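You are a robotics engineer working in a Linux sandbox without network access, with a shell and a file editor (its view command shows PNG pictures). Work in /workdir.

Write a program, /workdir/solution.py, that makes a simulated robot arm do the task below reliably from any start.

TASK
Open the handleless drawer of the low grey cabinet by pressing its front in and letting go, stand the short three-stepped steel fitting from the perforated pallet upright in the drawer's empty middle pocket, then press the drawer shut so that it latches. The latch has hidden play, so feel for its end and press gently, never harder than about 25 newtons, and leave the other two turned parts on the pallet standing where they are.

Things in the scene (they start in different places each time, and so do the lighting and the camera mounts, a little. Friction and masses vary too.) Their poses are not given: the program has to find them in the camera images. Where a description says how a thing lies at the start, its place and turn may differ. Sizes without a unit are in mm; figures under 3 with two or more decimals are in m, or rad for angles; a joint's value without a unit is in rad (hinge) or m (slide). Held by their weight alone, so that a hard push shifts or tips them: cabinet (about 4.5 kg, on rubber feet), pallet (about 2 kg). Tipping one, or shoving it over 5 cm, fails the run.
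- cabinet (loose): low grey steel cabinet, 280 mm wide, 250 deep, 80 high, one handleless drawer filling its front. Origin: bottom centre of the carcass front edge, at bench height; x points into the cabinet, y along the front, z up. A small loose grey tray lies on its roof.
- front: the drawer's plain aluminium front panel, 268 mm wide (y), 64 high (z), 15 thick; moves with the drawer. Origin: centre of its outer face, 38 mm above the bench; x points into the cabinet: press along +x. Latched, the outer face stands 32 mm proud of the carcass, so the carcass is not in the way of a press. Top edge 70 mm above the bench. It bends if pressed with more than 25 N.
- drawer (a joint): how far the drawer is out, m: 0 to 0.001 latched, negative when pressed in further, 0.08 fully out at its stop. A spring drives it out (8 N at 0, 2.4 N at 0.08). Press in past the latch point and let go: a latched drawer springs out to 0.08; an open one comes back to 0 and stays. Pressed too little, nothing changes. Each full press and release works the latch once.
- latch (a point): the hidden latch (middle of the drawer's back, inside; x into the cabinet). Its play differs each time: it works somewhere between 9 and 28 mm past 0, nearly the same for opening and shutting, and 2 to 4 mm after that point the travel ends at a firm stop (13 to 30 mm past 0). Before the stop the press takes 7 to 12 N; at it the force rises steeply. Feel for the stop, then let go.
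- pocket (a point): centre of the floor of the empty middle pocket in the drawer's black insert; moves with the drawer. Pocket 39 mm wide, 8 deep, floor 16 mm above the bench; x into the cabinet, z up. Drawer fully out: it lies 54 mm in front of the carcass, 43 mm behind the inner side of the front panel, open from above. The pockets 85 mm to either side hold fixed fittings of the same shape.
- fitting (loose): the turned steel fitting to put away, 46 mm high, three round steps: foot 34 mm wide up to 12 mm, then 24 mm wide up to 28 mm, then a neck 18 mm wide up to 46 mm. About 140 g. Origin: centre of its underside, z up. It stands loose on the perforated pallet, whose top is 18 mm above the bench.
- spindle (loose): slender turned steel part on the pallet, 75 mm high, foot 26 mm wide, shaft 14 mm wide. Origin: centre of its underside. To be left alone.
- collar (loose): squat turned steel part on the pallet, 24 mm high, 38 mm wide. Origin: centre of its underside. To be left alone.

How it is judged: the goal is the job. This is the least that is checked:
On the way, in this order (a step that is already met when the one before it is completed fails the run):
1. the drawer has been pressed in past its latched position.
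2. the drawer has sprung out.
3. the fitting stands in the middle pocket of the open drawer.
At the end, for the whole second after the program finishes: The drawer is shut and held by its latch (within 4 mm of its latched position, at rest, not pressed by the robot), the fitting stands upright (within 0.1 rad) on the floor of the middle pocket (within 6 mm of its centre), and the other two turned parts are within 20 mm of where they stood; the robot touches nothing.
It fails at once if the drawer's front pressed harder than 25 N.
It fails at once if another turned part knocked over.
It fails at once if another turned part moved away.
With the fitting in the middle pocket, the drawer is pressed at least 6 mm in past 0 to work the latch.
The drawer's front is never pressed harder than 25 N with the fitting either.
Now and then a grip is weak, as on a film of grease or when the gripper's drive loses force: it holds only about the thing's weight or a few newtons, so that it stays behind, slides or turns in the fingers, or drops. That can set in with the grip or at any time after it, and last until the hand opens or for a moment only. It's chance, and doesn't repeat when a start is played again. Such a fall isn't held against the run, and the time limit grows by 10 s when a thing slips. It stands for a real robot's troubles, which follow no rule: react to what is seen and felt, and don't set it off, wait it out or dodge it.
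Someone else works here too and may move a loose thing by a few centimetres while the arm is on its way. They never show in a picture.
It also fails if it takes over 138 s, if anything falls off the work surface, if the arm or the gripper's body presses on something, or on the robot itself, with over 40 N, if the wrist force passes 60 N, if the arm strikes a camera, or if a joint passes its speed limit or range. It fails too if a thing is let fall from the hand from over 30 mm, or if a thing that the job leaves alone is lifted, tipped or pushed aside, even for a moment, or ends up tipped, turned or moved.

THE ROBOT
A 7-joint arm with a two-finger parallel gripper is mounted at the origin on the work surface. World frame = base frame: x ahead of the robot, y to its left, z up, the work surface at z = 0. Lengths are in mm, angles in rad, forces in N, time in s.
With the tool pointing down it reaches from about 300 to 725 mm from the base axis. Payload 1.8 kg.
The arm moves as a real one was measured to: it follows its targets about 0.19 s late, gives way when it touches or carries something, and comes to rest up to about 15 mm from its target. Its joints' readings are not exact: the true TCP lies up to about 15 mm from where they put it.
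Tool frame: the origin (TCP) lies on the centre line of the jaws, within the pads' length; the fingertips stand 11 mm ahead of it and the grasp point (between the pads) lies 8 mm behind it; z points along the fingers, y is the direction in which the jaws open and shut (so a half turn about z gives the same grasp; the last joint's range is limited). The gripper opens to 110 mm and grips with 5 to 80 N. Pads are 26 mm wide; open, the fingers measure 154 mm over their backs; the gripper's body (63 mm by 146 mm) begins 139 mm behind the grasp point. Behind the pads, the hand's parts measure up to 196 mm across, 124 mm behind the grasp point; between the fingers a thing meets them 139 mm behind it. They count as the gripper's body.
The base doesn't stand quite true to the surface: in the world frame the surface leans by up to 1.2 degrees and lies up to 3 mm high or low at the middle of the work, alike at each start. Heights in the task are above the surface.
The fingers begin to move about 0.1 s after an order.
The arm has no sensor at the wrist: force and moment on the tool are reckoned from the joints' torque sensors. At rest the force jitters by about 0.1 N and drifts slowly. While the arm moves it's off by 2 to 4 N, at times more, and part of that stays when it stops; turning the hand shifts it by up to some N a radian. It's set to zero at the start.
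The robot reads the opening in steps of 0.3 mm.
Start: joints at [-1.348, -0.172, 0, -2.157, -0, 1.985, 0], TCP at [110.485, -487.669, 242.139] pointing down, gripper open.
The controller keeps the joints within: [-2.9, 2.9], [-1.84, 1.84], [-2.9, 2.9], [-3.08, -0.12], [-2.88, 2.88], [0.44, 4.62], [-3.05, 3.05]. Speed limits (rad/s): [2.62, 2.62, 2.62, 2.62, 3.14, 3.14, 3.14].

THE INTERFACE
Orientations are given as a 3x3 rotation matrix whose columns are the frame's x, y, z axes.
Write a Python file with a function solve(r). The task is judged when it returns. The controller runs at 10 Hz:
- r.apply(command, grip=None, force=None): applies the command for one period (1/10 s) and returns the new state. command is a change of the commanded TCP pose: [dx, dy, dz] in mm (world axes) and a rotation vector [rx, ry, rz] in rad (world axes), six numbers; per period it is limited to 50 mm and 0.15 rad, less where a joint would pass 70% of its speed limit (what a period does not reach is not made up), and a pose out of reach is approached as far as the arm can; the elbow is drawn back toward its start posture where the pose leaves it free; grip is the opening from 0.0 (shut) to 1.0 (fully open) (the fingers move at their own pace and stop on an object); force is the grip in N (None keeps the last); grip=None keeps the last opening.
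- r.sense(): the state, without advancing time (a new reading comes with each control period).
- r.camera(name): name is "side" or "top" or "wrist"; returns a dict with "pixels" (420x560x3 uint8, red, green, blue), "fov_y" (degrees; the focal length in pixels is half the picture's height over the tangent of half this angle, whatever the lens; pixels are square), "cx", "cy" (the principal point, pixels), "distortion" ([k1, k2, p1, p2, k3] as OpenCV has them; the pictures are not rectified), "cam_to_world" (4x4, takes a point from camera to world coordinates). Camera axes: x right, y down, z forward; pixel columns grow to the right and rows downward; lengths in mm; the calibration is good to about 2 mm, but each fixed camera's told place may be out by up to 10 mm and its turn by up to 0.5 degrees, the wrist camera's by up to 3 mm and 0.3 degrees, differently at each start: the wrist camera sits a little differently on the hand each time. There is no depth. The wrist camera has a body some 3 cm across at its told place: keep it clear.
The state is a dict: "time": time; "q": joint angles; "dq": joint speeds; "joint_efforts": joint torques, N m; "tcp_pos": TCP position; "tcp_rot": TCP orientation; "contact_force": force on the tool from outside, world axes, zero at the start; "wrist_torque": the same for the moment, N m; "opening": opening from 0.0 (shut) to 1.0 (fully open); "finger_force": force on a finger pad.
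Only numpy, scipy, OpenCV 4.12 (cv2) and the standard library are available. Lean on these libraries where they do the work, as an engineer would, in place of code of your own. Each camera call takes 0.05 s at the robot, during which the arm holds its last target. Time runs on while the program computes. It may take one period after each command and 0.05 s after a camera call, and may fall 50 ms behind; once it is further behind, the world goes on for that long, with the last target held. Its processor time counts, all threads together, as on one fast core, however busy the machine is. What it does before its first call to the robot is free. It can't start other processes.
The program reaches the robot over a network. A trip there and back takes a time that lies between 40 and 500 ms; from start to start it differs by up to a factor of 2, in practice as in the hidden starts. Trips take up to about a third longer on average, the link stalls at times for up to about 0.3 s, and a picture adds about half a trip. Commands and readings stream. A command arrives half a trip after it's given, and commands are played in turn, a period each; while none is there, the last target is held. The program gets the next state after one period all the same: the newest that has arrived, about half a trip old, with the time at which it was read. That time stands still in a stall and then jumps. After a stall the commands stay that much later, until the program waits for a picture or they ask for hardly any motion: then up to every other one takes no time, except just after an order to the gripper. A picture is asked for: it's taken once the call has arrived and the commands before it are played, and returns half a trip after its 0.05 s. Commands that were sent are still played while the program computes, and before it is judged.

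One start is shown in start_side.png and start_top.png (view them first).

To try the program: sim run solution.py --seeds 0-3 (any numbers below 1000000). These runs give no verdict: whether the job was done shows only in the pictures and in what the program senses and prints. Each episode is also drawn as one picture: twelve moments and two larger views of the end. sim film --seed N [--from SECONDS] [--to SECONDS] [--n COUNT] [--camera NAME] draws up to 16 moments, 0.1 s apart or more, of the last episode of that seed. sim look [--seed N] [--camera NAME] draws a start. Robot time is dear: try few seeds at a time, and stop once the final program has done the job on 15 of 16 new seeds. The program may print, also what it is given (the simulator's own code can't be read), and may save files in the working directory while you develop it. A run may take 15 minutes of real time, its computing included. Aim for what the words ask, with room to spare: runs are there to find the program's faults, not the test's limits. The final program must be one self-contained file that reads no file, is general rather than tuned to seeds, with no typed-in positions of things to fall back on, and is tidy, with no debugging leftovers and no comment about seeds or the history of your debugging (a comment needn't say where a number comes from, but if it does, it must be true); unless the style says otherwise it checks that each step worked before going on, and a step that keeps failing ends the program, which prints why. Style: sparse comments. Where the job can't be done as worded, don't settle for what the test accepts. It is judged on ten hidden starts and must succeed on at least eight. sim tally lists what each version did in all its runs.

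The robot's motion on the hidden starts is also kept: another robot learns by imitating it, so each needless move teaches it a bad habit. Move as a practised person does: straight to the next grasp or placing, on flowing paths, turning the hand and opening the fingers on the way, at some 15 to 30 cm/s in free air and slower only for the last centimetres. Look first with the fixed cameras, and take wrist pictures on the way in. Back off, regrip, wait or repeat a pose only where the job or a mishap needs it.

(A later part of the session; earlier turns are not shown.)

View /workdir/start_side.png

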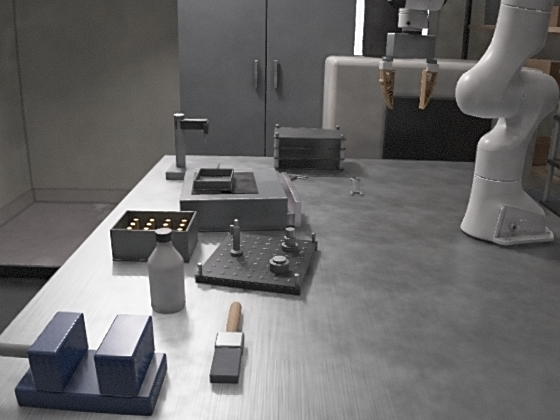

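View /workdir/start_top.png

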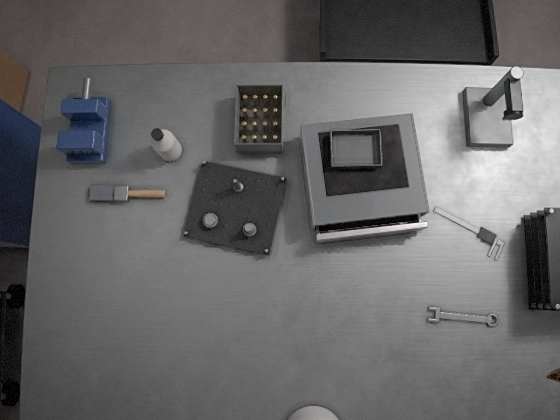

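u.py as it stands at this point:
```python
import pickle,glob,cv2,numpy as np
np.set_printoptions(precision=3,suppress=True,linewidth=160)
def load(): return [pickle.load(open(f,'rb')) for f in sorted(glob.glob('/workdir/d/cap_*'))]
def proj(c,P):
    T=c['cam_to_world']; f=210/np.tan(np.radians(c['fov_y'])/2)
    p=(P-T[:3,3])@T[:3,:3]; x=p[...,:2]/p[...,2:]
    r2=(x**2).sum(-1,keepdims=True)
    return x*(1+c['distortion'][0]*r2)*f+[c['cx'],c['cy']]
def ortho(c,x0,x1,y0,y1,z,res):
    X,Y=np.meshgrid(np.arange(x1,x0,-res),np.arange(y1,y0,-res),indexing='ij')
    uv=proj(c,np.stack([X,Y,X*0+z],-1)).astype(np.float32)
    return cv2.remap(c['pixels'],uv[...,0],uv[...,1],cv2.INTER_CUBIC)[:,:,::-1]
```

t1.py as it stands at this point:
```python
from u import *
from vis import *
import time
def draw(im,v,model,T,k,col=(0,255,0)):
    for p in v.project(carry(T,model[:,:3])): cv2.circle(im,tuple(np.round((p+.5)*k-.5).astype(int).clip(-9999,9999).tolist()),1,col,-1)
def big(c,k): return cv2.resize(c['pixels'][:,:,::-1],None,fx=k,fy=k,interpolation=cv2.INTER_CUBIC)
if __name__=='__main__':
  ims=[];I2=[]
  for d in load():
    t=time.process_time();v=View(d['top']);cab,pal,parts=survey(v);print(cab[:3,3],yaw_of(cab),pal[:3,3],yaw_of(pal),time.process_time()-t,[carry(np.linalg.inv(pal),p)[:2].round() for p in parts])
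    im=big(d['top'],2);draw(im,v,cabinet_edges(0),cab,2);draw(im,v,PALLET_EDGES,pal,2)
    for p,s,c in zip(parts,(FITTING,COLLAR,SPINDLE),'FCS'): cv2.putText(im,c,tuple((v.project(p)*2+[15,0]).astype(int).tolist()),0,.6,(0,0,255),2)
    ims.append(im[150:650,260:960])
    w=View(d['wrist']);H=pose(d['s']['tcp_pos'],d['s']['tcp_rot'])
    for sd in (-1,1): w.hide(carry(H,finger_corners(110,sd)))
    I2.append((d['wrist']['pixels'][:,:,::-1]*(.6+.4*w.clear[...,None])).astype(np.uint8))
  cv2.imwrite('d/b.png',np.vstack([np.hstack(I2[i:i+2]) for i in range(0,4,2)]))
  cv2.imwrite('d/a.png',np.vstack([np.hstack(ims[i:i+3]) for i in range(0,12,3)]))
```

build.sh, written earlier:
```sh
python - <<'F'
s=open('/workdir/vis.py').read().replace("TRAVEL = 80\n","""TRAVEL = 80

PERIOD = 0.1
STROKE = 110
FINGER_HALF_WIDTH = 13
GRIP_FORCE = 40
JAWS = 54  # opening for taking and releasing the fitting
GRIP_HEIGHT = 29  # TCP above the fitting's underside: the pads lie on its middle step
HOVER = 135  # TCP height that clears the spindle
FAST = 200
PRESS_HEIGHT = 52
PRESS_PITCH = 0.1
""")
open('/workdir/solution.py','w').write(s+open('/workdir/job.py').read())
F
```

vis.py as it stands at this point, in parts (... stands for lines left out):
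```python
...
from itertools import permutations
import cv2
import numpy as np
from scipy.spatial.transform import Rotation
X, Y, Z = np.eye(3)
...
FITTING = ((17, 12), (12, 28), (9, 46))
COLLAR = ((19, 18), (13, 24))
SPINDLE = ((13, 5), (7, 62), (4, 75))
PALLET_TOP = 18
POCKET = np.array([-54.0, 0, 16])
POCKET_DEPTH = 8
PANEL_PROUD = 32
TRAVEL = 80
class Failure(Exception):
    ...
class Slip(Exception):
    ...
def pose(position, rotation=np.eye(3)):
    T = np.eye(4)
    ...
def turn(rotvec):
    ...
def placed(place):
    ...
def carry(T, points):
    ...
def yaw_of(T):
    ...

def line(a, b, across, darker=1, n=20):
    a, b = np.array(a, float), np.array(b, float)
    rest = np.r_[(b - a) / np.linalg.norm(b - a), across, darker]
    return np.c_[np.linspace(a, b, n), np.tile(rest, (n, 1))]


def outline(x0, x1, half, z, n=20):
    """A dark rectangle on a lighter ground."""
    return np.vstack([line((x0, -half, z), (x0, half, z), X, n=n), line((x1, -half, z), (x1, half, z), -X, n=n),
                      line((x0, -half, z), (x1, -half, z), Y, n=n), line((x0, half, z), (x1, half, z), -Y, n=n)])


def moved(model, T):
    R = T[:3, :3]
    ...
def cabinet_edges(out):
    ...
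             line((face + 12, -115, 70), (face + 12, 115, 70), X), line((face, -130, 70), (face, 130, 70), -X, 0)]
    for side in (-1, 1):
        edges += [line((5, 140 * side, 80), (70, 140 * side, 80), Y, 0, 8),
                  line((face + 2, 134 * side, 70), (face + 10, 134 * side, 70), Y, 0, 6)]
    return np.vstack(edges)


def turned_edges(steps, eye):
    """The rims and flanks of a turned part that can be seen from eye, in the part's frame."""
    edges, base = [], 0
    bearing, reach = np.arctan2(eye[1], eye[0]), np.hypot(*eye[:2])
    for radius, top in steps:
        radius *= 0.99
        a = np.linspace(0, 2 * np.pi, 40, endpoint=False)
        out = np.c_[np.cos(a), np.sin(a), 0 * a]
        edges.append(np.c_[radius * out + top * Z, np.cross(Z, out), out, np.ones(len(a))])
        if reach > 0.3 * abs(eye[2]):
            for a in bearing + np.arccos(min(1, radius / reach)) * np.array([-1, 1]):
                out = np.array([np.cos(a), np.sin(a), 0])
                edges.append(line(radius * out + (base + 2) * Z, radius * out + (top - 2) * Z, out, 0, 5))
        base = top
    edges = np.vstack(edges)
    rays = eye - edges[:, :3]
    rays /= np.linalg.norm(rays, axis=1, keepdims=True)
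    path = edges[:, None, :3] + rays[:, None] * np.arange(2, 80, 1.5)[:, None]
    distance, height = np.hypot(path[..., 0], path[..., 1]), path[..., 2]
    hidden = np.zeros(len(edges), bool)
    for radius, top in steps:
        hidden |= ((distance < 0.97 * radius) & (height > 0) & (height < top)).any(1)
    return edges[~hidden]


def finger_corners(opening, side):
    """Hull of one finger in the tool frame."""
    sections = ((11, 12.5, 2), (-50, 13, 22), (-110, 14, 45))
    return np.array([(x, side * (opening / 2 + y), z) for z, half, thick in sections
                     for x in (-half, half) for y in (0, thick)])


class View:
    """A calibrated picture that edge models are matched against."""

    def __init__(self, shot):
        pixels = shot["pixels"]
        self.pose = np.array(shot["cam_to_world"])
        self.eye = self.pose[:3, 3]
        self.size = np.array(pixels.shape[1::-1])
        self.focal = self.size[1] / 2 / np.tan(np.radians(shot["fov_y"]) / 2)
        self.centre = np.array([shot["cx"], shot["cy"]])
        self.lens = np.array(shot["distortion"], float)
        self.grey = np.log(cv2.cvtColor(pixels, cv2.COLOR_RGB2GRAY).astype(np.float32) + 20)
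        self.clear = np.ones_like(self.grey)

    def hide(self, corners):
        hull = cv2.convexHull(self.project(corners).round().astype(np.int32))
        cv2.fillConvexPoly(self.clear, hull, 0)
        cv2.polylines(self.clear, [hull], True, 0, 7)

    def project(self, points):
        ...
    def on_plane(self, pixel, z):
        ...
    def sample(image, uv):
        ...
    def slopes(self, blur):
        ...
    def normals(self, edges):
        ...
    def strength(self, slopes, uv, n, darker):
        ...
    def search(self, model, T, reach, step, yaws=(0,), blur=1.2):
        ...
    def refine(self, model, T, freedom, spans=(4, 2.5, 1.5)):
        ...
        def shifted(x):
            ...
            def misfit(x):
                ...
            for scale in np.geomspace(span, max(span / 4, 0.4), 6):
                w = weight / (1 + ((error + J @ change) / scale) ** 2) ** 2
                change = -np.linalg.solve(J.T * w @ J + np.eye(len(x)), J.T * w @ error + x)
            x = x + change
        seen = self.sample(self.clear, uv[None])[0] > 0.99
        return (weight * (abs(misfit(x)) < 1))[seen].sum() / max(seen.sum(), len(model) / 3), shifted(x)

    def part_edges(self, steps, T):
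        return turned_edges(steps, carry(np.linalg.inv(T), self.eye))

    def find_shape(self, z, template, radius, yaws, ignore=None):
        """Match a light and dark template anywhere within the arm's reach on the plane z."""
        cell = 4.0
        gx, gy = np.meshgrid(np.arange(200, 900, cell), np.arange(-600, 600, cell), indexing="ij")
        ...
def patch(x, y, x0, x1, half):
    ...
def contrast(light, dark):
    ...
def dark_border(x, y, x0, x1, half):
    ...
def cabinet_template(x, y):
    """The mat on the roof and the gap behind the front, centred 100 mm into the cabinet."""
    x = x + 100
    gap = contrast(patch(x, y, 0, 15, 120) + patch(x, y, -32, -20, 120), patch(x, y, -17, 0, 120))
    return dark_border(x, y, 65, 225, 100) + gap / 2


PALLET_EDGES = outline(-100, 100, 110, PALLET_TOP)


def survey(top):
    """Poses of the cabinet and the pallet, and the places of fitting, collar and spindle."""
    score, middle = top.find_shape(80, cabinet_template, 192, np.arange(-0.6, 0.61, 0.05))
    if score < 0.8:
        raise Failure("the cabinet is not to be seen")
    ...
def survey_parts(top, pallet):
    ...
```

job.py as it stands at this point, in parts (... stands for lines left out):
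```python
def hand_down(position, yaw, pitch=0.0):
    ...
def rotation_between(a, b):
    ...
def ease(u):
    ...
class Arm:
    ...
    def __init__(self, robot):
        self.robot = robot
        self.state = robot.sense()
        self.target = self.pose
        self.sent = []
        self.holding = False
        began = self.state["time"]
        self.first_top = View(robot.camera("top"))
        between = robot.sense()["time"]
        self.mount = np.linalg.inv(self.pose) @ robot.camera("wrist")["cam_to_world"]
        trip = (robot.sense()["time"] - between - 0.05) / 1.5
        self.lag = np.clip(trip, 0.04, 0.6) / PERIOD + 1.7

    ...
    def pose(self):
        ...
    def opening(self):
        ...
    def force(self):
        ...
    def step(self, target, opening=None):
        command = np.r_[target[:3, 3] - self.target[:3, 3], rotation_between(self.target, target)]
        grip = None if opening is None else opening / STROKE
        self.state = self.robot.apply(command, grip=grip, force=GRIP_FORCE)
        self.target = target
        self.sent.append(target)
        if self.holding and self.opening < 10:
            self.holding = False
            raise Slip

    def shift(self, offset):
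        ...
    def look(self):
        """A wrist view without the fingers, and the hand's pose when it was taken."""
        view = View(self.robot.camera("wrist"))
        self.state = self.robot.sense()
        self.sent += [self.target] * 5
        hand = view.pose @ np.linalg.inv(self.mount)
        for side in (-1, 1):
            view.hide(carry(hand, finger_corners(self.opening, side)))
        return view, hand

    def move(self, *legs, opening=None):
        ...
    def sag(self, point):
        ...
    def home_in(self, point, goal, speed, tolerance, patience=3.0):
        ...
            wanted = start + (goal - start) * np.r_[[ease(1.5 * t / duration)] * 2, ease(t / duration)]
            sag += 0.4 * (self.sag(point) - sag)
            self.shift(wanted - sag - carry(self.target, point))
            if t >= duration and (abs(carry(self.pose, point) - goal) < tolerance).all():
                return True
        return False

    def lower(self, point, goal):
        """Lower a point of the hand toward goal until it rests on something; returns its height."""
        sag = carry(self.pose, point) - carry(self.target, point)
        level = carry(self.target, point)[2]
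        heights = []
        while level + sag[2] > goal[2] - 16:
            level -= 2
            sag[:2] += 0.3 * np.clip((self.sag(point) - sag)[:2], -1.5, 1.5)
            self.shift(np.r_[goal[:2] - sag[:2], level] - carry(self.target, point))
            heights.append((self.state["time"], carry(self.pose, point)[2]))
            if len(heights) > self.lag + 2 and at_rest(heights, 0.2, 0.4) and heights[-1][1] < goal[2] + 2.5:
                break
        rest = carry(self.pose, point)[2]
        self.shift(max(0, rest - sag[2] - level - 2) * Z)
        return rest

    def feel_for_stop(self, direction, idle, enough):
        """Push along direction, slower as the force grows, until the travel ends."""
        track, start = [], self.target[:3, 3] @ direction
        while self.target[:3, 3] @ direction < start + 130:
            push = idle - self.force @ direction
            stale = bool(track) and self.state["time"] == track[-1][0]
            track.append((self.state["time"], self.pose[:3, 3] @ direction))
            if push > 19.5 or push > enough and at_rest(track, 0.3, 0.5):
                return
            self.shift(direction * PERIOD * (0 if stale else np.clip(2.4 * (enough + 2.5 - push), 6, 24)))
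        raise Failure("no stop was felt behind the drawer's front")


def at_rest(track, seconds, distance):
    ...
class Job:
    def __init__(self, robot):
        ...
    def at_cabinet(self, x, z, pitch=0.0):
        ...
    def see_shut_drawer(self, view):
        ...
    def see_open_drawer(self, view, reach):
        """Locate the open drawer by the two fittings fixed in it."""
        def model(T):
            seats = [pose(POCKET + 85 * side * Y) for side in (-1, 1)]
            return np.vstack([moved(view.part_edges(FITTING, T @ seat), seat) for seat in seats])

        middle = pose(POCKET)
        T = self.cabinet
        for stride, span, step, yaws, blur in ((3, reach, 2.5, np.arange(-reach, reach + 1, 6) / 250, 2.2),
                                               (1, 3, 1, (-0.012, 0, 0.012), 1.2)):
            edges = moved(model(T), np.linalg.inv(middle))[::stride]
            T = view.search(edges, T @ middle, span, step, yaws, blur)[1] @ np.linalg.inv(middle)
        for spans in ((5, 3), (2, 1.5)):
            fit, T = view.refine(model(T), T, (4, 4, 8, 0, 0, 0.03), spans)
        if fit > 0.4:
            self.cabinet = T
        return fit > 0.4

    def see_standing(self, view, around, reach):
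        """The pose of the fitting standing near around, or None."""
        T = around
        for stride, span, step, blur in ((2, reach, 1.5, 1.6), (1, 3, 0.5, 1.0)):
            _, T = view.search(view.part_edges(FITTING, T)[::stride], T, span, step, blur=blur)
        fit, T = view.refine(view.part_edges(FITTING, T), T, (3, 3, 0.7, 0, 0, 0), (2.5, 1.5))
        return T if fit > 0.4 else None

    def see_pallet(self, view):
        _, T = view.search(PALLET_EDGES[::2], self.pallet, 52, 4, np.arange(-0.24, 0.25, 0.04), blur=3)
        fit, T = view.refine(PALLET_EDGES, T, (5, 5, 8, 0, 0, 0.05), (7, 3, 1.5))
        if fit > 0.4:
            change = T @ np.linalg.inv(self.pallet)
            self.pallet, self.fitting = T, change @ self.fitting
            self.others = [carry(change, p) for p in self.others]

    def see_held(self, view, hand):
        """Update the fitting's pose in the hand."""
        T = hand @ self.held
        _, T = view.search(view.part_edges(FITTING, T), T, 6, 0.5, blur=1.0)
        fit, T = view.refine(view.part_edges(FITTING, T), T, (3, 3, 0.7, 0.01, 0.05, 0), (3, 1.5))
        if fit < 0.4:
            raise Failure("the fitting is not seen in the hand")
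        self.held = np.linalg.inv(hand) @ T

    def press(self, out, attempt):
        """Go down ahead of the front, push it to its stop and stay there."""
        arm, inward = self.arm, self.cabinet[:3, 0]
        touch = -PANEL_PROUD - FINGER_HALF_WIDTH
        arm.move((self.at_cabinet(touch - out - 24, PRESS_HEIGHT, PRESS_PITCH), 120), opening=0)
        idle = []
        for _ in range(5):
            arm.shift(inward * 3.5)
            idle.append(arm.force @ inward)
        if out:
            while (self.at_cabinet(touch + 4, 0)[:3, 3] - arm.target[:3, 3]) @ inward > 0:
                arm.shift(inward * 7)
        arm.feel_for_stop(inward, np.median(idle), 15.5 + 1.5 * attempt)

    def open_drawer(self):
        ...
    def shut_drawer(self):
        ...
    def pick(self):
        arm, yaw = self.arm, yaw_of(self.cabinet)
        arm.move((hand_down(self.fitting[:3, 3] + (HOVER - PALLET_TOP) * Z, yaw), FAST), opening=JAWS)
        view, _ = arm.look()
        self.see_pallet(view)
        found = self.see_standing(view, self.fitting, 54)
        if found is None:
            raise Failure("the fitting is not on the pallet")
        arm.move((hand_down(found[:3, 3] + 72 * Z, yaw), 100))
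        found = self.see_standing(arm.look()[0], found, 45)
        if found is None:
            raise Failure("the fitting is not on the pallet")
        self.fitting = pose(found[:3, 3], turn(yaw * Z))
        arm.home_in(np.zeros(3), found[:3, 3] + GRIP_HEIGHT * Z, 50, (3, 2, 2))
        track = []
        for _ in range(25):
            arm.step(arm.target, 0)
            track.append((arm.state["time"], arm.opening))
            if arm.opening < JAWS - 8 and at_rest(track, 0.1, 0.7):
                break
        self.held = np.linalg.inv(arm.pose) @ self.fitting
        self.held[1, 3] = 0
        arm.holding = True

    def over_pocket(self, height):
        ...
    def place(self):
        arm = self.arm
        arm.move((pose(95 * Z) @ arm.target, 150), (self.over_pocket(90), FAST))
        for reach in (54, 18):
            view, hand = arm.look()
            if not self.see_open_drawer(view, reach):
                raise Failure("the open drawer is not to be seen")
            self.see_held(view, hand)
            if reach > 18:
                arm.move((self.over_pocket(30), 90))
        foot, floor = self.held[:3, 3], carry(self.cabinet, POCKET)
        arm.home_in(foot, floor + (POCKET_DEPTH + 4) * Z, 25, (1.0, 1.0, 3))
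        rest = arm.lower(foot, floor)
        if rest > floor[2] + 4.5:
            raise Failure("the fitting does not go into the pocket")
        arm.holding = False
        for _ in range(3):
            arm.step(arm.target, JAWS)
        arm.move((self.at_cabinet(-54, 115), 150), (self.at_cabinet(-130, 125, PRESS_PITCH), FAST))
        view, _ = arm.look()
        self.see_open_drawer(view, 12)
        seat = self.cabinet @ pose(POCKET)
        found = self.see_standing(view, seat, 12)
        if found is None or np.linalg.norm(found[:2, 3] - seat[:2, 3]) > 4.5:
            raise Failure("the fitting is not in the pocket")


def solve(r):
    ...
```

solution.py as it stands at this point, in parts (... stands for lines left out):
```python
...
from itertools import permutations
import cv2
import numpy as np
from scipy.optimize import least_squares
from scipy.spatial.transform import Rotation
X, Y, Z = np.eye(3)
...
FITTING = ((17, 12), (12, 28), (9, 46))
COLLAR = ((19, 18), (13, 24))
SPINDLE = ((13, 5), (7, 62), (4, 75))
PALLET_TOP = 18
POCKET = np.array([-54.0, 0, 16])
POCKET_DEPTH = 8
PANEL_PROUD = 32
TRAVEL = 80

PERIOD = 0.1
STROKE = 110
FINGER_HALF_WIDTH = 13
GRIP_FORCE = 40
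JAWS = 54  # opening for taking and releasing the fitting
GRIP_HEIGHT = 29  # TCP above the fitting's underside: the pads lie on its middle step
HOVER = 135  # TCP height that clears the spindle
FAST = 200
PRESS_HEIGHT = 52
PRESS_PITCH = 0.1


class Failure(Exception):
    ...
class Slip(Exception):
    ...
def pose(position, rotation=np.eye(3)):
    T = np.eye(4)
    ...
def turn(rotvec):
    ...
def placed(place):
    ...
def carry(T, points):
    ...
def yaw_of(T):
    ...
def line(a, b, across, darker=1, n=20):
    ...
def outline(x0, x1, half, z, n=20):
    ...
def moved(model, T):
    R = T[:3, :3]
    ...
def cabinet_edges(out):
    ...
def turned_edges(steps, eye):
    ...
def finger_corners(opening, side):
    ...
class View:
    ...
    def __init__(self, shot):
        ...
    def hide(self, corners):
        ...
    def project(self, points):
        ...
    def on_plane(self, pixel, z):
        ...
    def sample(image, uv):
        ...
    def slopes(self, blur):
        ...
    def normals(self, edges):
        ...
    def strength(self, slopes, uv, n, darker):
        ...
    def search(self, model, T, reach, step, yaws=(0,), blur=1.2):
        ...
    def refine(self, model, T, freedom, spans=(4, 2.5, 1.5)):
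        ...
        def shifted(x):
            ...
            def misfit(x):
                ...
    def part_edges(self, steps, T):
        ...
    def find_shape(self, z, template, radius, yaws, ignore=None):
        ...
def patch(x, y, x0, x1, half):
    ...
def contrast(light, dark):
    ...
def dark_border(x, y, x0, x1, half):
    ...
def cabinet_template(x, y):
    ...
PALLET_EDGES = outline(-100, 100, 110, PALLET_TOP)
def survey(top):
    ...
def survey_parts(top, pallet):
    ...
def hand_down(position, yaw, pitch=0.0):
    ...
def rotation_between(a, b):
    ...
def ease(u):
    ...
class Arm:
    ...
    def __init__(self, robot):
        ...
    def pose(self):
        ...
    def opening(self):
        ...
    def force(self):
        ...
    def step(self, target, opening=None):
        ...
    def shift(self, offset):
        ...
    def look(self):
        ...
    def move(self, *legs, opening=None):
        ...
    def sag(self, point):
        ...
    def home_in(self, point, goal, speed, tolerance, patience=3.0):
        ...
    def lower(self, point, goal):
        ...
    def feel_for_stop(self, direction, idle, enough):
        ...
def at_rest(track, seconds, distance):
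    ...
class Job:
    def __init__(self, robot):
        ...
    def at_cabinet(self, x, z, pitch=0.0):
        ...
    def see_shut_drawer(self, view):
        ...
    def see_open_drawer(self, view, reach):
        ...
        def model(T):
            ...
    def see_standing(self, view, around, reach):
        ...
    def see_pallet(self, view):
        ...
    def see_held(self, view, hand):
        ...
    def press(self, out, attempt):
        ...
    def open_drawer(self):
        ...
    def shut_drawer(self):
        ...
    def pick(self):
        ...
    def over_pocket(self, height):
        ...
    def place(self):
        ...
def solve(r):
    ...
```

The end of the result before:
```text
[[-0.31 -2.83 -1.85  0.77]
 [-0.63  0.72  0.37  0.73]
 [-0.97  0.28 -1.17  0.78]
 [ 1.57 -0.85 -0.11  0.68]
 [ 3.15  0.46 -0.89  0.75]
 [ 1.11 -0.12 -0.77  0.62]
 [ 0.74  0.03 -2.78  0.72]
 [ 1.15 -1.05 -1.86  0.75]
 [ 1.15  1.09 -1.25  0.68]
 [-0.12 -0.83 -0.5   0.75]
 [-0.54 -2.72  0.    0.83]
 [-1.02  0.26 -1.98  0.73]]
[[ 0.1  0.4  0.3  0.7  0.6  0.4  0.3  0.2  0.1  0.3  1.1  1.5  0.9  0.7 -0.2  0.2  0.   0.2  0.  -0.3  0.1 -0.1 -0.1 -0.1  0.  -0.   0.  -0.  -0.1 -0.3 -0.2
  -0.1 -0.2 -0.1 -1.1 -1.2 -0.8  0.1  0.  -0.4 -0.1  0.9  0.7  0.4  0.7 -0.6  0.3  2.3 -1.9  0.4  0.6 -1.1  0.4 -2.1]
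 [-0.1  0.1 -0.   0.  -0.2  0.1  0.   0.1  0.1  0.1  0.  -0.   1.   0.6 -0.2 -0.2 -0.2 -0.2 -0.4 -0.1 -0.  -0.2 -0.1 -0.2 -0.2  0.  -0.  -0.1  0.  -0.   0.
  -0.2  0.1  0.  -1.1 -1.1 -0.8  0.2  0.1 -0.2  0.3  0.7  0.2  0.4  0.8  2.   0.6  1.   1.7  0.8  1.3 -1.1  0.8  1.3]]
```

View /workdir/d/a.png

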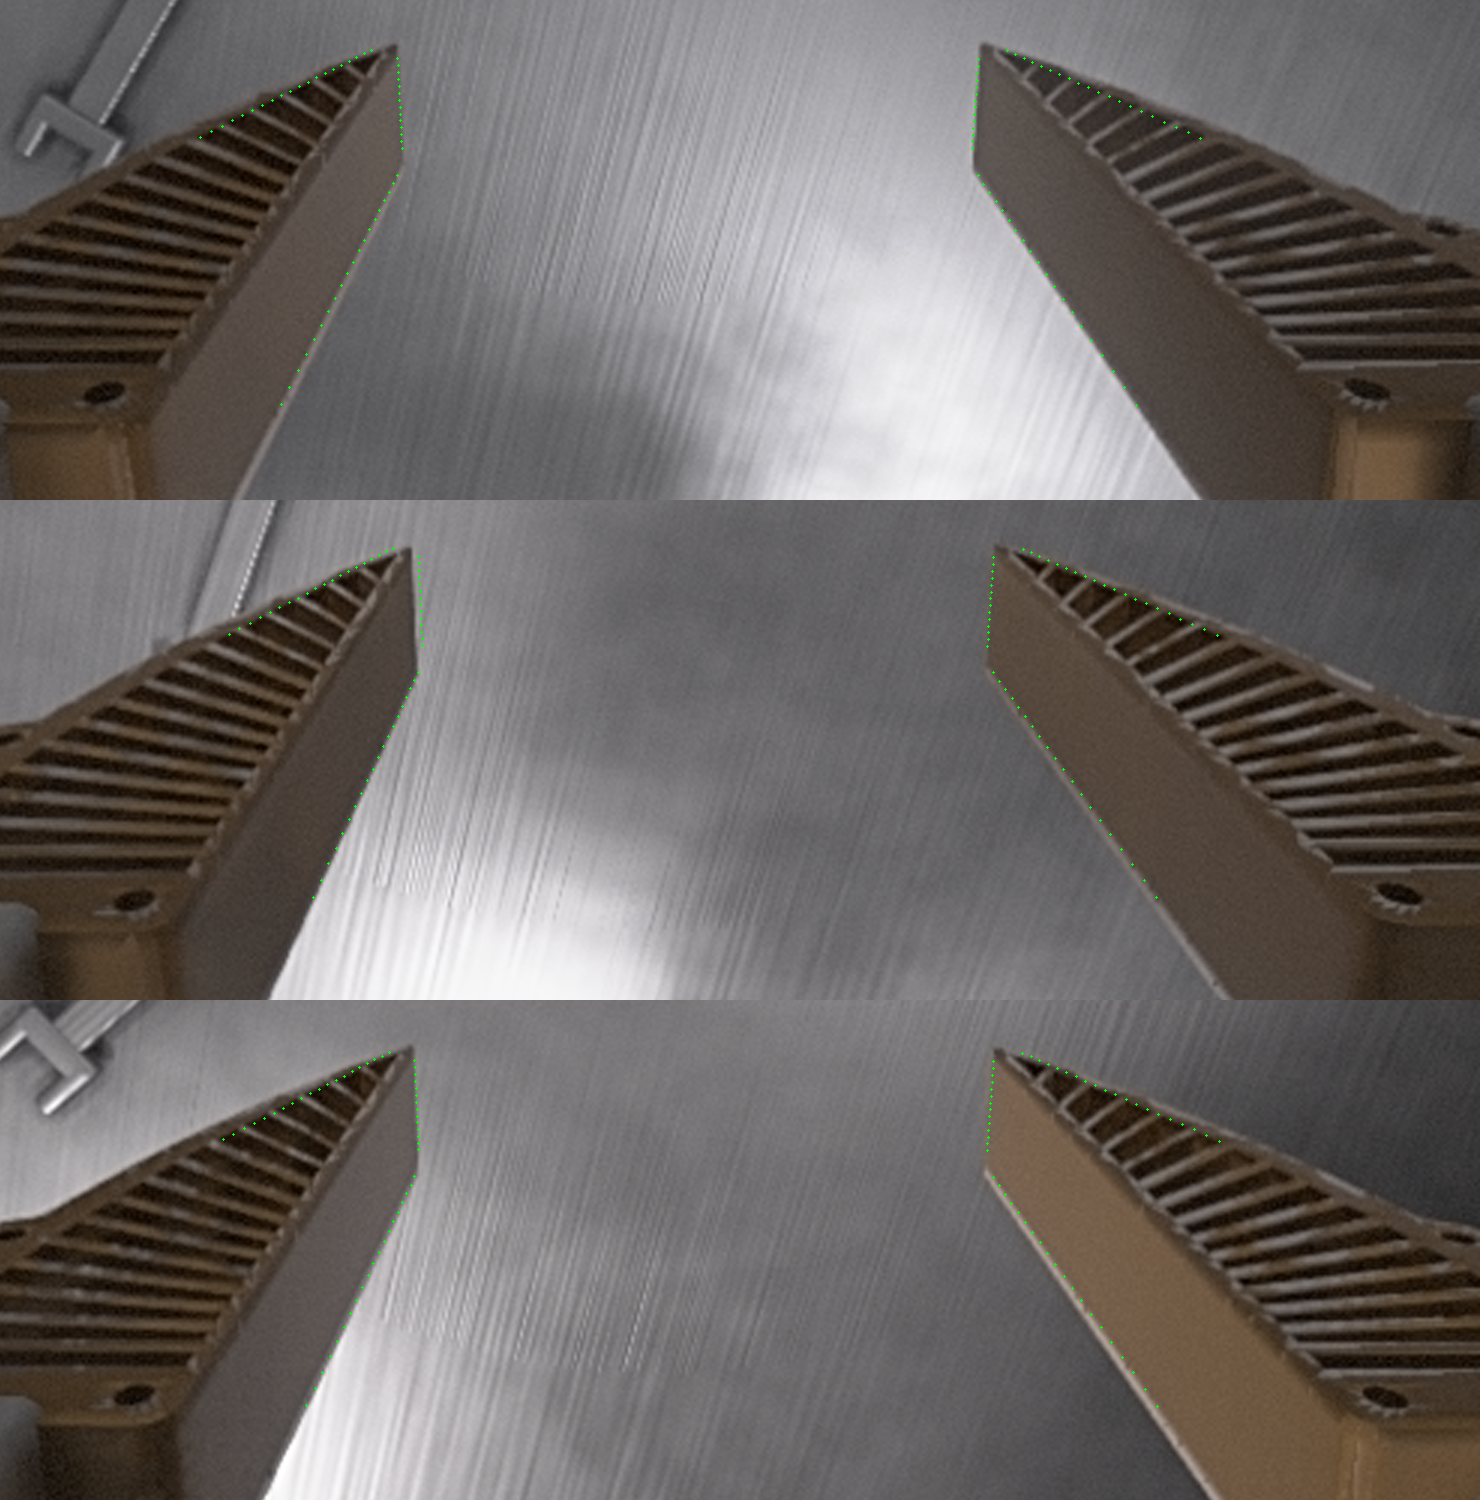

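```bash
cd /workdir; python - <<'E'
s=open('vis.py').read()
s=s.replace('''class View:''','''def finger_edges(opening):
    edges = []
    for side in (-1, 1):
        pad = side * opening / 2
        edges += [line((-9, pad, 10.5), (9, pad, 10.5), Z, 0, 20), line((-12.7, pad, 5), (-12.7, pad, -60), X, 0),
                  line((12.7, pad + 4.3 * side, 5), (12.7, pad + 21.5 * side, -40), Y, 0, 14)]
    return np.vstack(edges)


class View:''')
s=s.replace('''    def __init__(self, shot):
        pixels = shot["pixels"]
        self.pose = np.array(shot["cam_to_world"])
''','''    def __init__(self, shot, correction=np.eye(4)):
        pixels = shot["pixels"]
        self.pose = shot["cam_to_world"] @ correction
''').replace("[hull], True, 0, 7)","[hull], True, 0, 4)")
s=s.replace('''PALLET_EDGES = outline(-100, 100, 110, PALLET_TOP)
''','''def pallet_holes():
    centres = np.stack(np.meshgrid(np.arange(-78, 79, 26), np.arange(-91, 92, 26), [PALLET_TOP]), -1)
    return np.vstack([moved(circle(5, 0, 8, 0), pose(c)) for c in centres.reshape(-1, 3)])


PALLET_EDGES = outline(-100, 100, 110, PALLET_TOP, n=30)
PALLET_DETAIL = np.vstack([PALLET_EDGES, pallet_holes()])
''')
s=s.replace('''def outline(''','''def circle(radius, z, n=40, darker=1):
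    a = np.linspace(0, 2 * np.pi, n, endpoint=False)
    out = np.c_[np.cos(a), np.sin(a), 0 * a]
    return np.c_[radius * out + z * Z, np.cross(Z, out), out, np.full(n, darker)]


def outline(''')
a=s.index("def turned_edges");b=s.index("        if reach > 0.3")
s=s[:a]+'''def turned_edges(steps, eye, lit=True):
    """The rims and flanks of a turned part that can be seen from eye, in the part's frame.

    When lit from above, its flat faces are lighter than what lies around them.
    """
    edges, base = [], 0
    bearing, reach = np.arctan2(eye[1], eye[0]), np.hypot(*eye[:2])
    for radius, top in steps:
        radius *= 0.99
        edges.append(circle(radius, top, 40 if lit else 60, lit))
        if not lit:
            edges.append(circle(radius, base, 40, 0))
'''+s[b:]
s=s.replace('''steps, T):
        return turned_edges(steps, carry(np.linalg.inv(T), self.eye))''','''steps, T, lit=True):
        return turned_edges(steps, carry(np.linalg.inv(T), self.eye), lit)''')
s=s.replace("np.arange(2, 80, 1.5)","np.arange(1.5, 80, 1.5)")
open('vis.py','w').write(s)
E
python - <<'E'
from u import *
from t1 import *
ims=[]
def cal(c,s):
    v=View(c);H=pose(s['tcp_pos'],s['tcp_rot']);M=finger_edges(110)
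    _,T=v.search(M,H,4,.5);q,T=v.refine(M,T,(2,2,.7,0,0,0),(3,2,1.5))
    print('cal',q,(np.linalg.inv(H)@T)[:3,3]);return np.linalg.inv(H)@v.pose,np.linalg.inv(T)@v.pose
for d in load(): cal(d['wrist'],d['s'])
for f in ('d/r_18253788427.pkl','d/r_18257884925.pkl'):
    log,pics,fits=pickle.load(open(f,'rb'))
    told,true=cal(*pics[1][1:])
    def look(i):
        v=View(pics[i][1],np.linalg.inv(told)@true);H=v.pose@np.linalg.inv(true)
        for sd in(-1,1): v.hide(carry(H,finger_corners(pics[i][2]['opening']*110,sd)))
        return v,H
    T=[x for x in fits if x[0]==4][0][2];F=[x for x in fits if x[0]==4][1][2]
    for i in (4,5):
        v,H=look(i);q,P=v.refine(PALLET_EDGES,T,(5,5,8,0,0,.05),(7,3));q,P=v.refine(PALLET_DETAIL,P,(2,2,4,.015,.015,.02),(3,2,1.5))
        l=carry(np.linalg.inv(P),F[:3,3]);G=P@pose(np.r_[l[:2],18]);_,G=v.search(v.part_edges(FITTING,G),G,6,.5);q2,G=v.refine(v.part_edges(FITTING,G),G,(3,3,0,0,0,0),(2.5,1.5));print(q,P[:3,3],P[:3,2],q2,G[:3,3])
    st=[l[3] for l in log if l[3]['finger_force']>30][2];Hg=pose(st['tcp_pos'],st['tcp_rot']);held=np.linalg.inv(Hg)@pose(G[:3,3],G[:3,:3]@turn(Z*(yaw_of(Hg)-yaw_of(G))));print('prior',held[:3,3],held[:3,2]);held[1,3]=0
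    v,H=look(6)
    for fr in ((3,.5,0,0,0,0),(3,.5,0,0,.03,0),(3,3,5,0,.05,0)):
        T=H@held;M=v.part_edges(FITTING,T,False);s,T=v.search(M,T,3,.5,blur=1);q,T=v.refine(M,T,fr,(3,2,1.5));h=np.linalg.inv(H)@T;print(s,q,h[:3,3],h[:3,2])
        im=cv2.convertScaleAbs(big(pics[6][1],6),alpha=1.8);draw(im,v,M,T,6);ims.append(im[1200:1800,1500:2100])
cv2.imwrite('d/a.png',np.vstack([np.hstack(ims[:3]),np.hstack(ims[3:])]))
E
```

View /workdir/d/a.png

```text
cal 0.8068775729688388 [-0.15  -2.817 -0.607]
cal 0.5739200834181394 [-0.501  0.688  0.166]
cal 0.7491134550165077 [-2.245 -0.238  0.157]
cal 0.6743782922388653 [ 1.781 -0.887  0.141]
cal 0.69428827551987 [ 3.327  0.436 -0.274]
cal 0.7418988919036434 [ 0.028 -0.905 -0.281]
cal 0.5829168487549992 [ 1.005 -0.084 -0.194]
cal 0.6844012958796838 [ 0.075 -1.621 -0.063]
cal 0.5979334798645715 [ 1.242  1.143 -0.331]
cal 0.6736434941975213 [ 0.033 -0.814 -0.067]
cal 0.7808452758556923 [-0.376 -2.719  0.158]
cal 0.7894639881129192 [-2.024  0.913  0.122]
cal 0.5933687612318692 [-0.526  0.651  0.15 ]
0.5735990572946325 [472.957 188.373   0.028] [-0.021  0.002  1.   ] 0.6863037169505705 [512.679 173.871  18.862]
0.5482436244797068 [472.759 188.708  -0.4  ] [-0.023  0.001  1.   ] 0.6627587614138002 [512.715 174.025  18.509]
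prior [ 1.053 -0.886 24.008] [-0.04  -0.01  -0.999]
0.2630644680695615 0.6283455220087446 [ 0.581 -0.342 24.01 ] [-0.04  -0.01  -0.999]
0.2630644680695615 0.6239706017667559 [ 0.526 -0.337 24.013] [-0.039 -0.01  -0.999]
0.2630644680695615 0.791278613818393 [-0.786 -0.094 29.621] [-0.052 -0.01  -0.999]
cal 0.7971314184132091 [-0.184 -2.813 -0.672]
0.6760905245392169 [506.886 236.033  -0.03 ] [-0.018  0.011  1.   ] 0.6134232172208047 [450.14  206.294  17.214]
0.7069550653447744 [506.567 236.692  -0.435] [-0.016  0.011  1.   ] 0.619887570761075 [449.802 206.697  16.969]
prior [ 1.715  2.527 21.923] [-0.018 -0.01  -1.   ]
0.2490145113773589 0.7080108875949431 [ 0.744  0.841 21.94 ] [-0.018 -0.01  -1.   ]
0.2490145113773589 0.7534604677328522 [ 0.386  0.849 21.947] [-0.006 -0.01  -1.   ]
0.2490145113773589 0.8019123084913901 [-0.461  0.837 26.146] [-0.024 -0.01  -1.   ]
```

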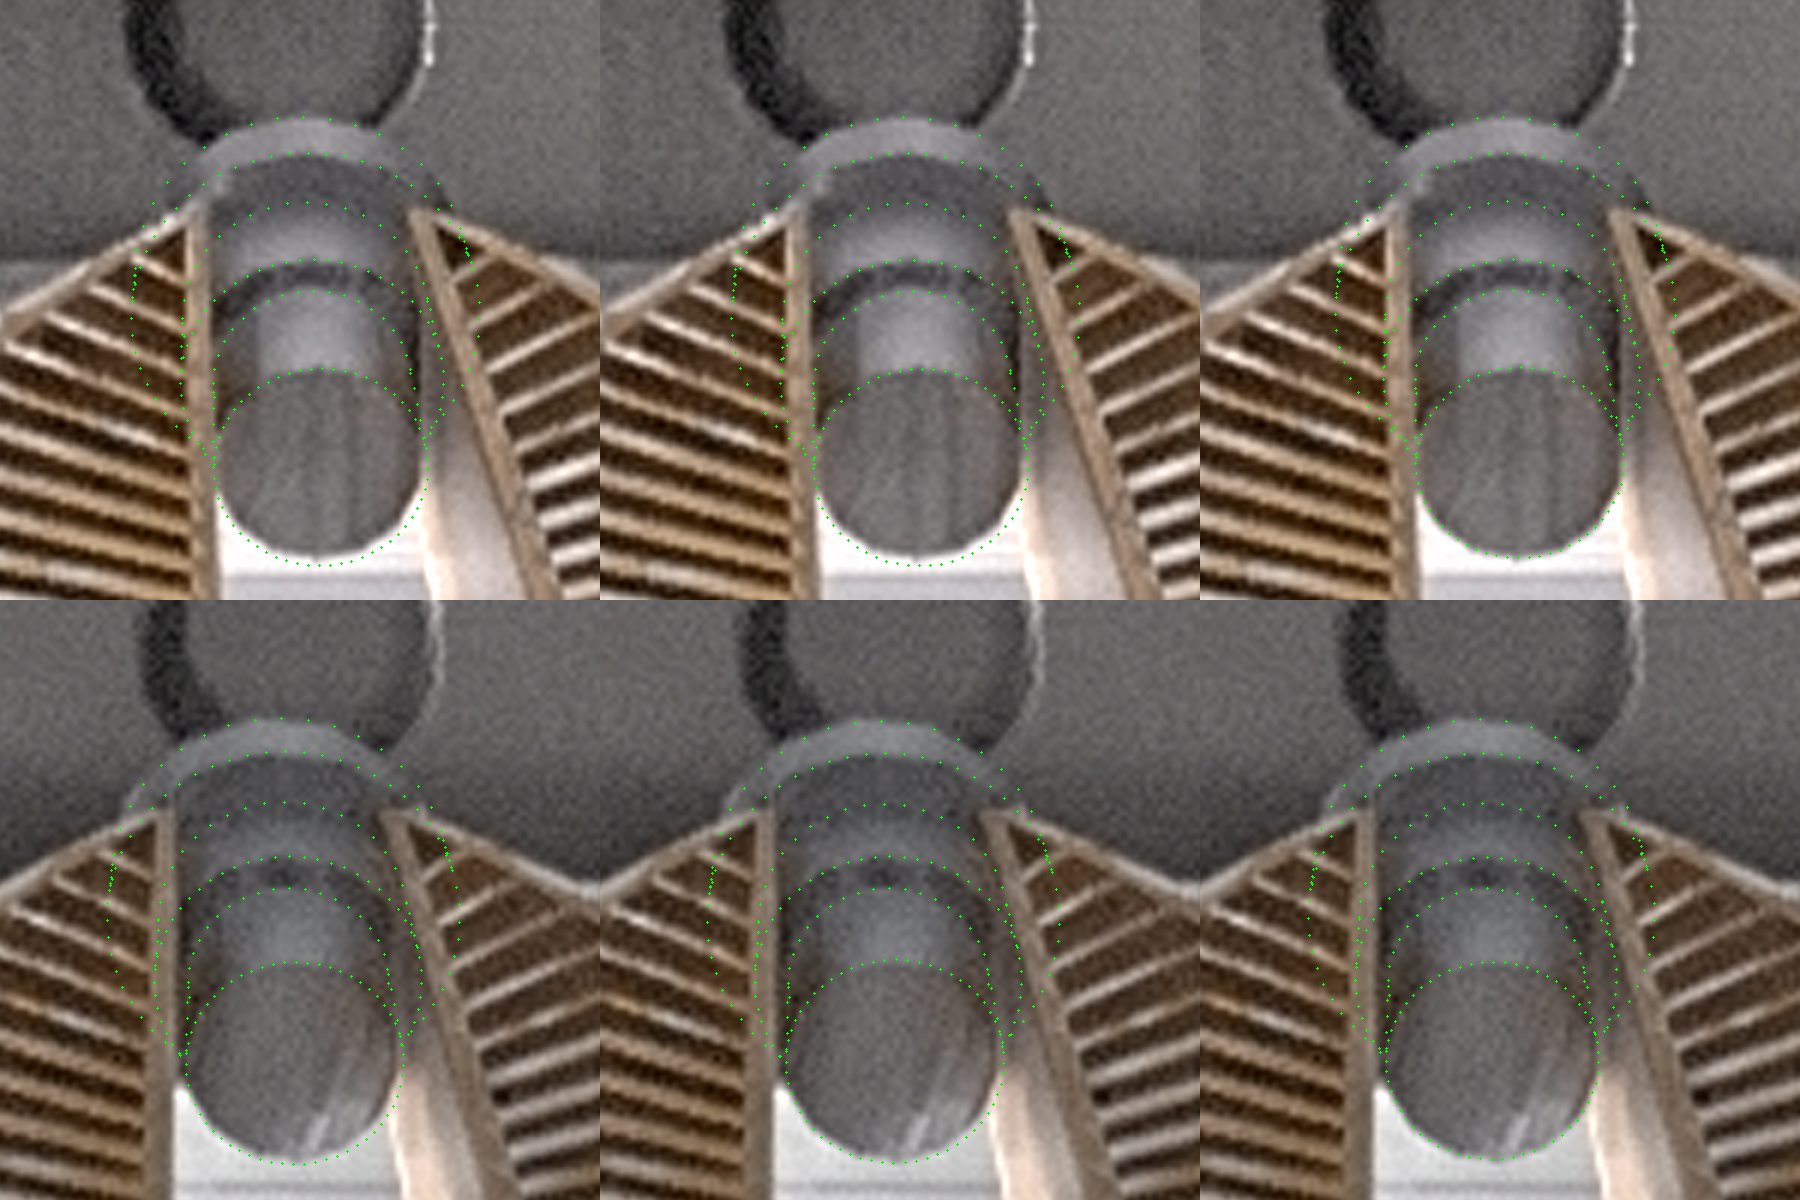

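```bash
cd /workdir; python - <<'E'
s=open('job.py').read()
def rep(a,b,new):
    global s
    i=s.index(a);j=s.index(b,i);s=s[:i]+new+s[j:]
rep('        began = self','    @property','''        self.overview = View(robot.camera("top"))
        asked = robot.sense()["time"]
        shot = robot.camera("wrist")
        trip = (robot.sense()["time"] - asked - 0.05) / 1.5
        self.lag = np.clip(trip, 0.04, 0.55) / PERIOD + 2.5  # periods from a command to its reading
        self.calibrate(shot)

    def calibrate(self, shot):
        """Correct the wrist camera's mount by where it sees the fingers."""
        view, fingers = View(shot), finger_edges(self.opening)
        _, hand = view.search(fingers, self.pose, 4, 0.5)
        fit, hand = view.refine(fingers, hand, (2, 2, 0.7, 0, 0, 0), (3, 2, 1.5))
        self.mount = np.linalg.inv(hand if fit > 0.4 else self.pose) @ view.pose
        self.correction = np.linalg.inv(view.pose) @ self.pose @ self.mount

''')
s=s.replace("first_top","overview").replace('View(self.robot.camera("wrist"))','View(self.robot.camera("wrist"), self.correction)').replace("self.opening < 10","self.opening < 7").replace("[self.target] * 5","[self.target] * 4")
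rep('    def sag(','    def lower','''    def bound_for(self, point):
        """Where a point of the hand will be once the commands already sent have taken effect."""
        recent = np.array([carry(T, point) for T in self.sent[-14:]])[::-1]
        weights = np.exp(-0.5 * ((np.arange(len(recent)) - self.lag) / 1.3) ** 2)
        return carry(self.pose, point) + recent[0] - weights @ recent / weights.sum()

    def home_in(self, point, goal, speed, tolerance):
        """Bring a point of the hand to goal, making up for joint friction and load on the way."""
        for n in range(45):
            left = goal - self.bound_for(point)
            if n > 2 and (abs(left) < tolerance).all() and (abs(goal - carry(self.pose, point)) < tolerance + 2 * Z).all():
                return True
            self.shift(np.clip(left * (0.4, 0.4, 0.3), *np.array([-1, 1]) * speed * PERIOD * min(1, (n + 1) / 2)))
        return False

''')
rep('    def lower','    def feel_for','''    def lower(self, point, goal):
        """Lower a point of the hand toward goal until it rests on something; returns its height."""
        sag = self.bound_for(point)[2] - carry(self.target, point)[2]
        heights = []
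        while carry(self.target, point)[2] + sag > goal[2] - 18:
            self.shift(np.r_[np.clip(0.3 * (goal - self.bound_for(point))[:2], -0.3, 0.3), -2])
            heights.append((self.state["time"], carry(self.pose, point)[2]))
            if len(heights) > self.lag + 3 and at_rest(heights, 0.2, 0.5):
                break
        rest = carry(self.pose, point)[2]
        self.shift(max(0, rest - sag - carry(self.target, point)[2] - 2) * Z)
        return rest

''')
s=s.replace("(3, 3, 0.7, 0, 0, 0), (2.5, 1.5))","(3, 3, 0, 0, 0, 0), (2.5, 1.5))")
rep('    def see_pallet','    def press','''    def see_pallet(self, view):
        """Follow the pallet and its parts if it was moved, and take the bench's lean from it."""
        _, T = view.search(PALLET_EDGES[::3], self.pallet, 52, 4, np.arange(-0.24, 0.25, 0.04), blur=3)
        _, T = view.refine(PALLET_EDGES, T, (5, 5, 8, 0, 0, 0.05), (7, 3))
        fit, T = view.refine(PALLET_DETAIL, T, (2, 2, 4, 0.015, 0.015, 0.02), (3, 2, 1.5))
        if fit > 0.3:
            change = T @ np.linalg.inv(self.pallet)
            self.pallet, self.fitting = T, change @ self.fitting
            self.others = [carry(change, p) for p in self.others]
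            self.cabinet = self.level(self.cabinet[:3, 3], yaw_of(self.cabinet))

    def level(self, position, yaw):
        """A pose that lies true to the bench."""
        return pose(position, self.pallet[:3, :3] @ turn((yaw - yaw_of(self.pallet)) * Z))

    def see_held(self, view, hand):
        """Update the fitting's pose in the hand."""
        T = hand @ self.held
        model = view.part_edges(FITTING, T, lit=False)
        _, T = view.search(model, T, 3, 0.5, blur=1.0)
        fit, T = view.refine(model, T, (3, 1, 0.3, 0, 0.03, 0), (3, 2, 1.5))
        if fit < 0.4:
            raise Failure("the fitting is not seen in the hand")
        self.held = np.linalg.inv(hand) @ T

''')
s=s.replace("self.fitting = pose(found[:3, 3], turn(yaw * Z))","self.fitting = self.level(found[:3, 3], yaw)").replace("50, (3, 2, 2))","60, (3, 2.5, 1.5))").replace("25, (1.0, 1.0, 3))","30, (1.0, 1.0, 2))")
s=s.replace("(4, 4, 8, 0, 0, 0.03), spans","(4, 4, 8, 0, 0, 0.03), spans")
open('job.py','w').write(s)
E
sed -i 's/^GRIP_HEIGHT = 29 /GRIP_HEIGHT = 30 /' build.sh; sh build.sh; sim run dev.py --seeds 0-3
```

```text
seed 0: ran (35.81 s, 0.65 s of it while the program computed)
  peaks (forces smoothed over 0.04 s; joint_speed as a share of its limit): {'wrist_N': 19.06, 'joint_speed': 0.35}
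  printed:
      1.0 survey [ 558.8 -151.2    0. ] 0.048 [473.3 195.4   0. ] [513.8 182.7  18. ] lag 5.4
      4.2 shut True 0.72 [ 552.9 -160.9    4.1] 0.048
      8.8 stop 3.5s idle -7.4 push 15.8 [ 527.4 -158.7   55.9]
     10.9 open True 0.72 [ 553.6 -161.4    2.2] 0.047
     13.3 pallet 0.56 [472.7 188.5  -0.3] exp [512.8 175.7  18.7]
     13.4 standing 0.74 (array([512.9, 173.8,  18.7]), array([ 0.1, -1.9,  0. ]))
     14.4 standing 0.71 (array([512.9, 174.2,  18.7]), array([0.1, 0.4, 0. ]))
     16.1 home True 1.7s [ 0.8 -0.2  3.2]
     19.6 open True 0.81 [ 555.  -162.2    4. ] 0.044
     19.6 held 0.64 [-1.3 -0.4 32. ] [-3.5 -1. ] op 17.9
     20.8 open True 0.80 [ 555.4 -161.3    4.1] 0.045
     20.8 held 0.67 [-1.3 -0.7 32. ] [-2.7 -1. ] op 17.9
     23.9 home True 3.1s [-0.4  1.  -0.2]
     25.3 lower 1.4s [ 1.9 -0.3 -0.1]
     26.8 open True 0.77 [ 554.8 -161.3    3.6] 0.045
     26.8 standing 0.70 (array([ 502.8, -164.9,   18.4]), array([ 2.3, -1.2,  0. ]))
     32.5 stop 3.2s idle -7.9 push 15.8 [ 527.7 -164.1   54.5]
     34.3 open False 0.18 [ 554.8 -161.3    3.6] 0.045
     34.4 shut True 0.60 [ 554.9 -160.3    2.5] 0.044
    /workdir/d/r_18505757536.pkl
seed 1: ran (35.36 s, 0.56 s of it while the program computed)
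  peaks (forces smoothed over 0.04 s; joint_speed as a share of its limit): {'wrist_N': 18.11, 'joint_speed': 0.31}
  printed:
      0.8 survey [ 506.3 -223.3    0. ] 0.111 [492.9 254.3   0. ] [436.7 226.4  18. ] lag 4.8
      3.5 shut True 0.76 [ 512.6 -248.    -1.4] 0.094
      8.8 stop 4.1s idle 0.7 push 15.7 [ 500.8 -244.6   51. ]
     11.0 open True 0.71 [ 512.9 -247.8    1.3] 0.092
     13.9 pallet 0.69 [506.8 236.   -0.1] exp [450.  208.8  17.2]
     13.9 standing 0.67 (array([450.2, 206. ,  17.2]), array([ 0.2, -2.8,  0. ]))
     14.9 standing 0.61 (array([450. , 206.6,  17.2]), array([-0.2,  0.6,  0. ]))
     16.3 home True 1.4s [0.3 0.7 3.3]
     20.2 open True 0.84 [ 513.8 -248.6    2.4] 0.092
     20.2 held 0.78 [-0.6  0.5 32.7] [-2.6 -2. ] op 17.9
     21.3 open True 0.85 [ 514.2 -247.9    2.3] 0.093
     21.3 held 0.71 [-0.8  0.3 32.8] [-2. -2.] op 17.9
     22.9 home True 1.6s [-0.8  0.9  1. ]
     24.3 lower 1.4s [ 2.  -0.3  0.7]
     25.7 open True 0.81 [ 513.8 -247.9    2. ] 0.092
     25.7 standing 0.66 (array([ 461.8, -254.4,   17.2]), array([ 2.1, -1.7,  0. ]))
     32.2 stop 4.0s idle 2.0 push 16.0 [ 500.6 -247.1   52.6]
     33.8 open False 0.18 [ 513.8 -247.9    2. ] 0.092
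     33.9 shut True 0.63 [ 514.3 -248.4    3.4] 0.097
    /workdir/d/r_18507399393.pkl
seed 2: ran (35.58 s, 0.56 s of it while the program computed)
  peaks (forces smoothed over 0.04 s; joint_speed as a share of its limit): {'wrist_N': 16.84, 'joint_speed': 0.38}
  printed:
      0.8 survey [ 577.4 -130.4    0. ] -0.213 [417.1 187.4   0. ] [402.3 254.7  18. ] lag 4.8
      4.2 shut True 0.78 [ 568.6 -141.3    3.4] -0.225
      9.7 stop 4.4s idle 0.3 push 15.7 [ 554.8 -136.5   52.8]
     11.8 open True 0.70 [ 569.8 -142.3    2.3] -0.226
     14.1 pallet 0.49 [414.3 180.4  -2. ] exp [400.1 248.2  14.7]
     14.2 standing 0.70 (array([399.4, 245.5,  14.7]), array([-0.7, -2.8,  0. ]))
     15.1 standing 0.74 (array([399.1, 245.5,  14.7]), array([-0.3,  0. ,  0. ]))
     16.5 home True 1.4s [-0.1  0.4  3.3]
     20.1 open True 0.78 [ 570.3 -143.6    2.5] -0.227
     20.1 held 0.77 [-1.1  0.6 32.9] [-3.8 -1.4] op 18.4
     21.2 open True 0.83 [ 570.3 -142.3    1.9] -0.226
     21.2 held 0.75 [-1.1  0.6 32.9] [-4.3 -1.4] op 18.4
     22.9 home True 1.7s [-0.9  1.   0.8]
     24.3 lower 1.4s [ 2.   0.3 -0.5]
     25.7 open True 0.76 [ 569.4 -141.8    2.9] -0.227
     25.7 standing 0.66 (array([ 519.3, -130.3,   17.7]), array([ 2.7, -0.8,  0. ]))
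     32.5 stop 4.3s idle -0.2 push 16.5 [ 555.  -135.9   52.8]
     34.1 open False 0.20 [ 569.4 -141.8    2.9] -0.227
     34.2 shut True 0.66 [ 569.7 -142.3    6.1] -0.223
    /workdir/d/r_18511427683.pkl
seed 3: ran (38.58 s, 0.64 s of it while the program computed)
  peaks (forces smoothed over 0.04 s; joint_speed as a share of its limit): {'wrist_N': 18.57, 'joint_speed': 0.39}
  printed:
      1.3 survey [ 458.8 -154.9    0. ] 0.010 [354.1 301.7   0. ] [315.  352.3  18. ] lag 6.8
      4.4 shut True 0.70 [ 457.5 -156.8    2.5] -0.002
      9.2 stop 3.7s idle -1.3 push 16.5 [ 434.8 -153.9   51.4]
     11.5 open True 0.76 [ 458.5 -157.     1.2] -0.001
     14.8 pallet 0.47 [361.5 306.6   0.5] exp [323.2 358.   17.8]
     14.9 standing 0.72 (array([321.7, 356.2,  17.8]), array([-1.5, -1.9, -0. ]))
     16.1 standing 0.72 (array([321.2, 356.9,  17.8]), array([-0.4,  0.7, -0. ]))
     17.8 home True 1.7s [0.2 1.2 3.3]
     22.5 open True 0.82 [ 459.6 -157.9    2.1] -0.003
     22.5 held 0.63 [-0.9  0.4 32.2] [-0.4 -0.6] op 16.9
     23.9 open True 0.81 [ 459.9 -156.5    1.8] -0.001
     23.9 held 0.63 [-1.   0.4 32.2] [-0.6 -0.6] op 16.9
     25.4 home True 1.5s [-0.2  0.2  3.8]
     27.0 lower 1.6s [ 1.7 -0.3  1.7]
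     28.6 open True 0.81 [ 459.3 -156.8    1.9] -0.001
     28.6 standing 0.68 (array([ 406. , -157.5,   17.5]), array([ 0.9, -0.9,  0. ]))
     35.0 stop 3.9s idle -0.9 push 16.3 [ 435.  -158.7   50.9]
     36.9 open False 0.16 [ 459.3 -156.8    1.9] -0.001
     37.1 shut True 0.71 [ 458.6 -156.2    1.9] -0.002
    /workdir/d/r_18512536906.pkl
seed 0 drawn, picture: /workdir/pics/film_19_0.png
seed 1 drawn, picture: /workdir/pics/film_19_1.png
seed 2 drawn, picture: /workdir/pics/film_19_2.png
seed 3 drawn, picture: /workdir/pics/film_19_3.png
4 run
```

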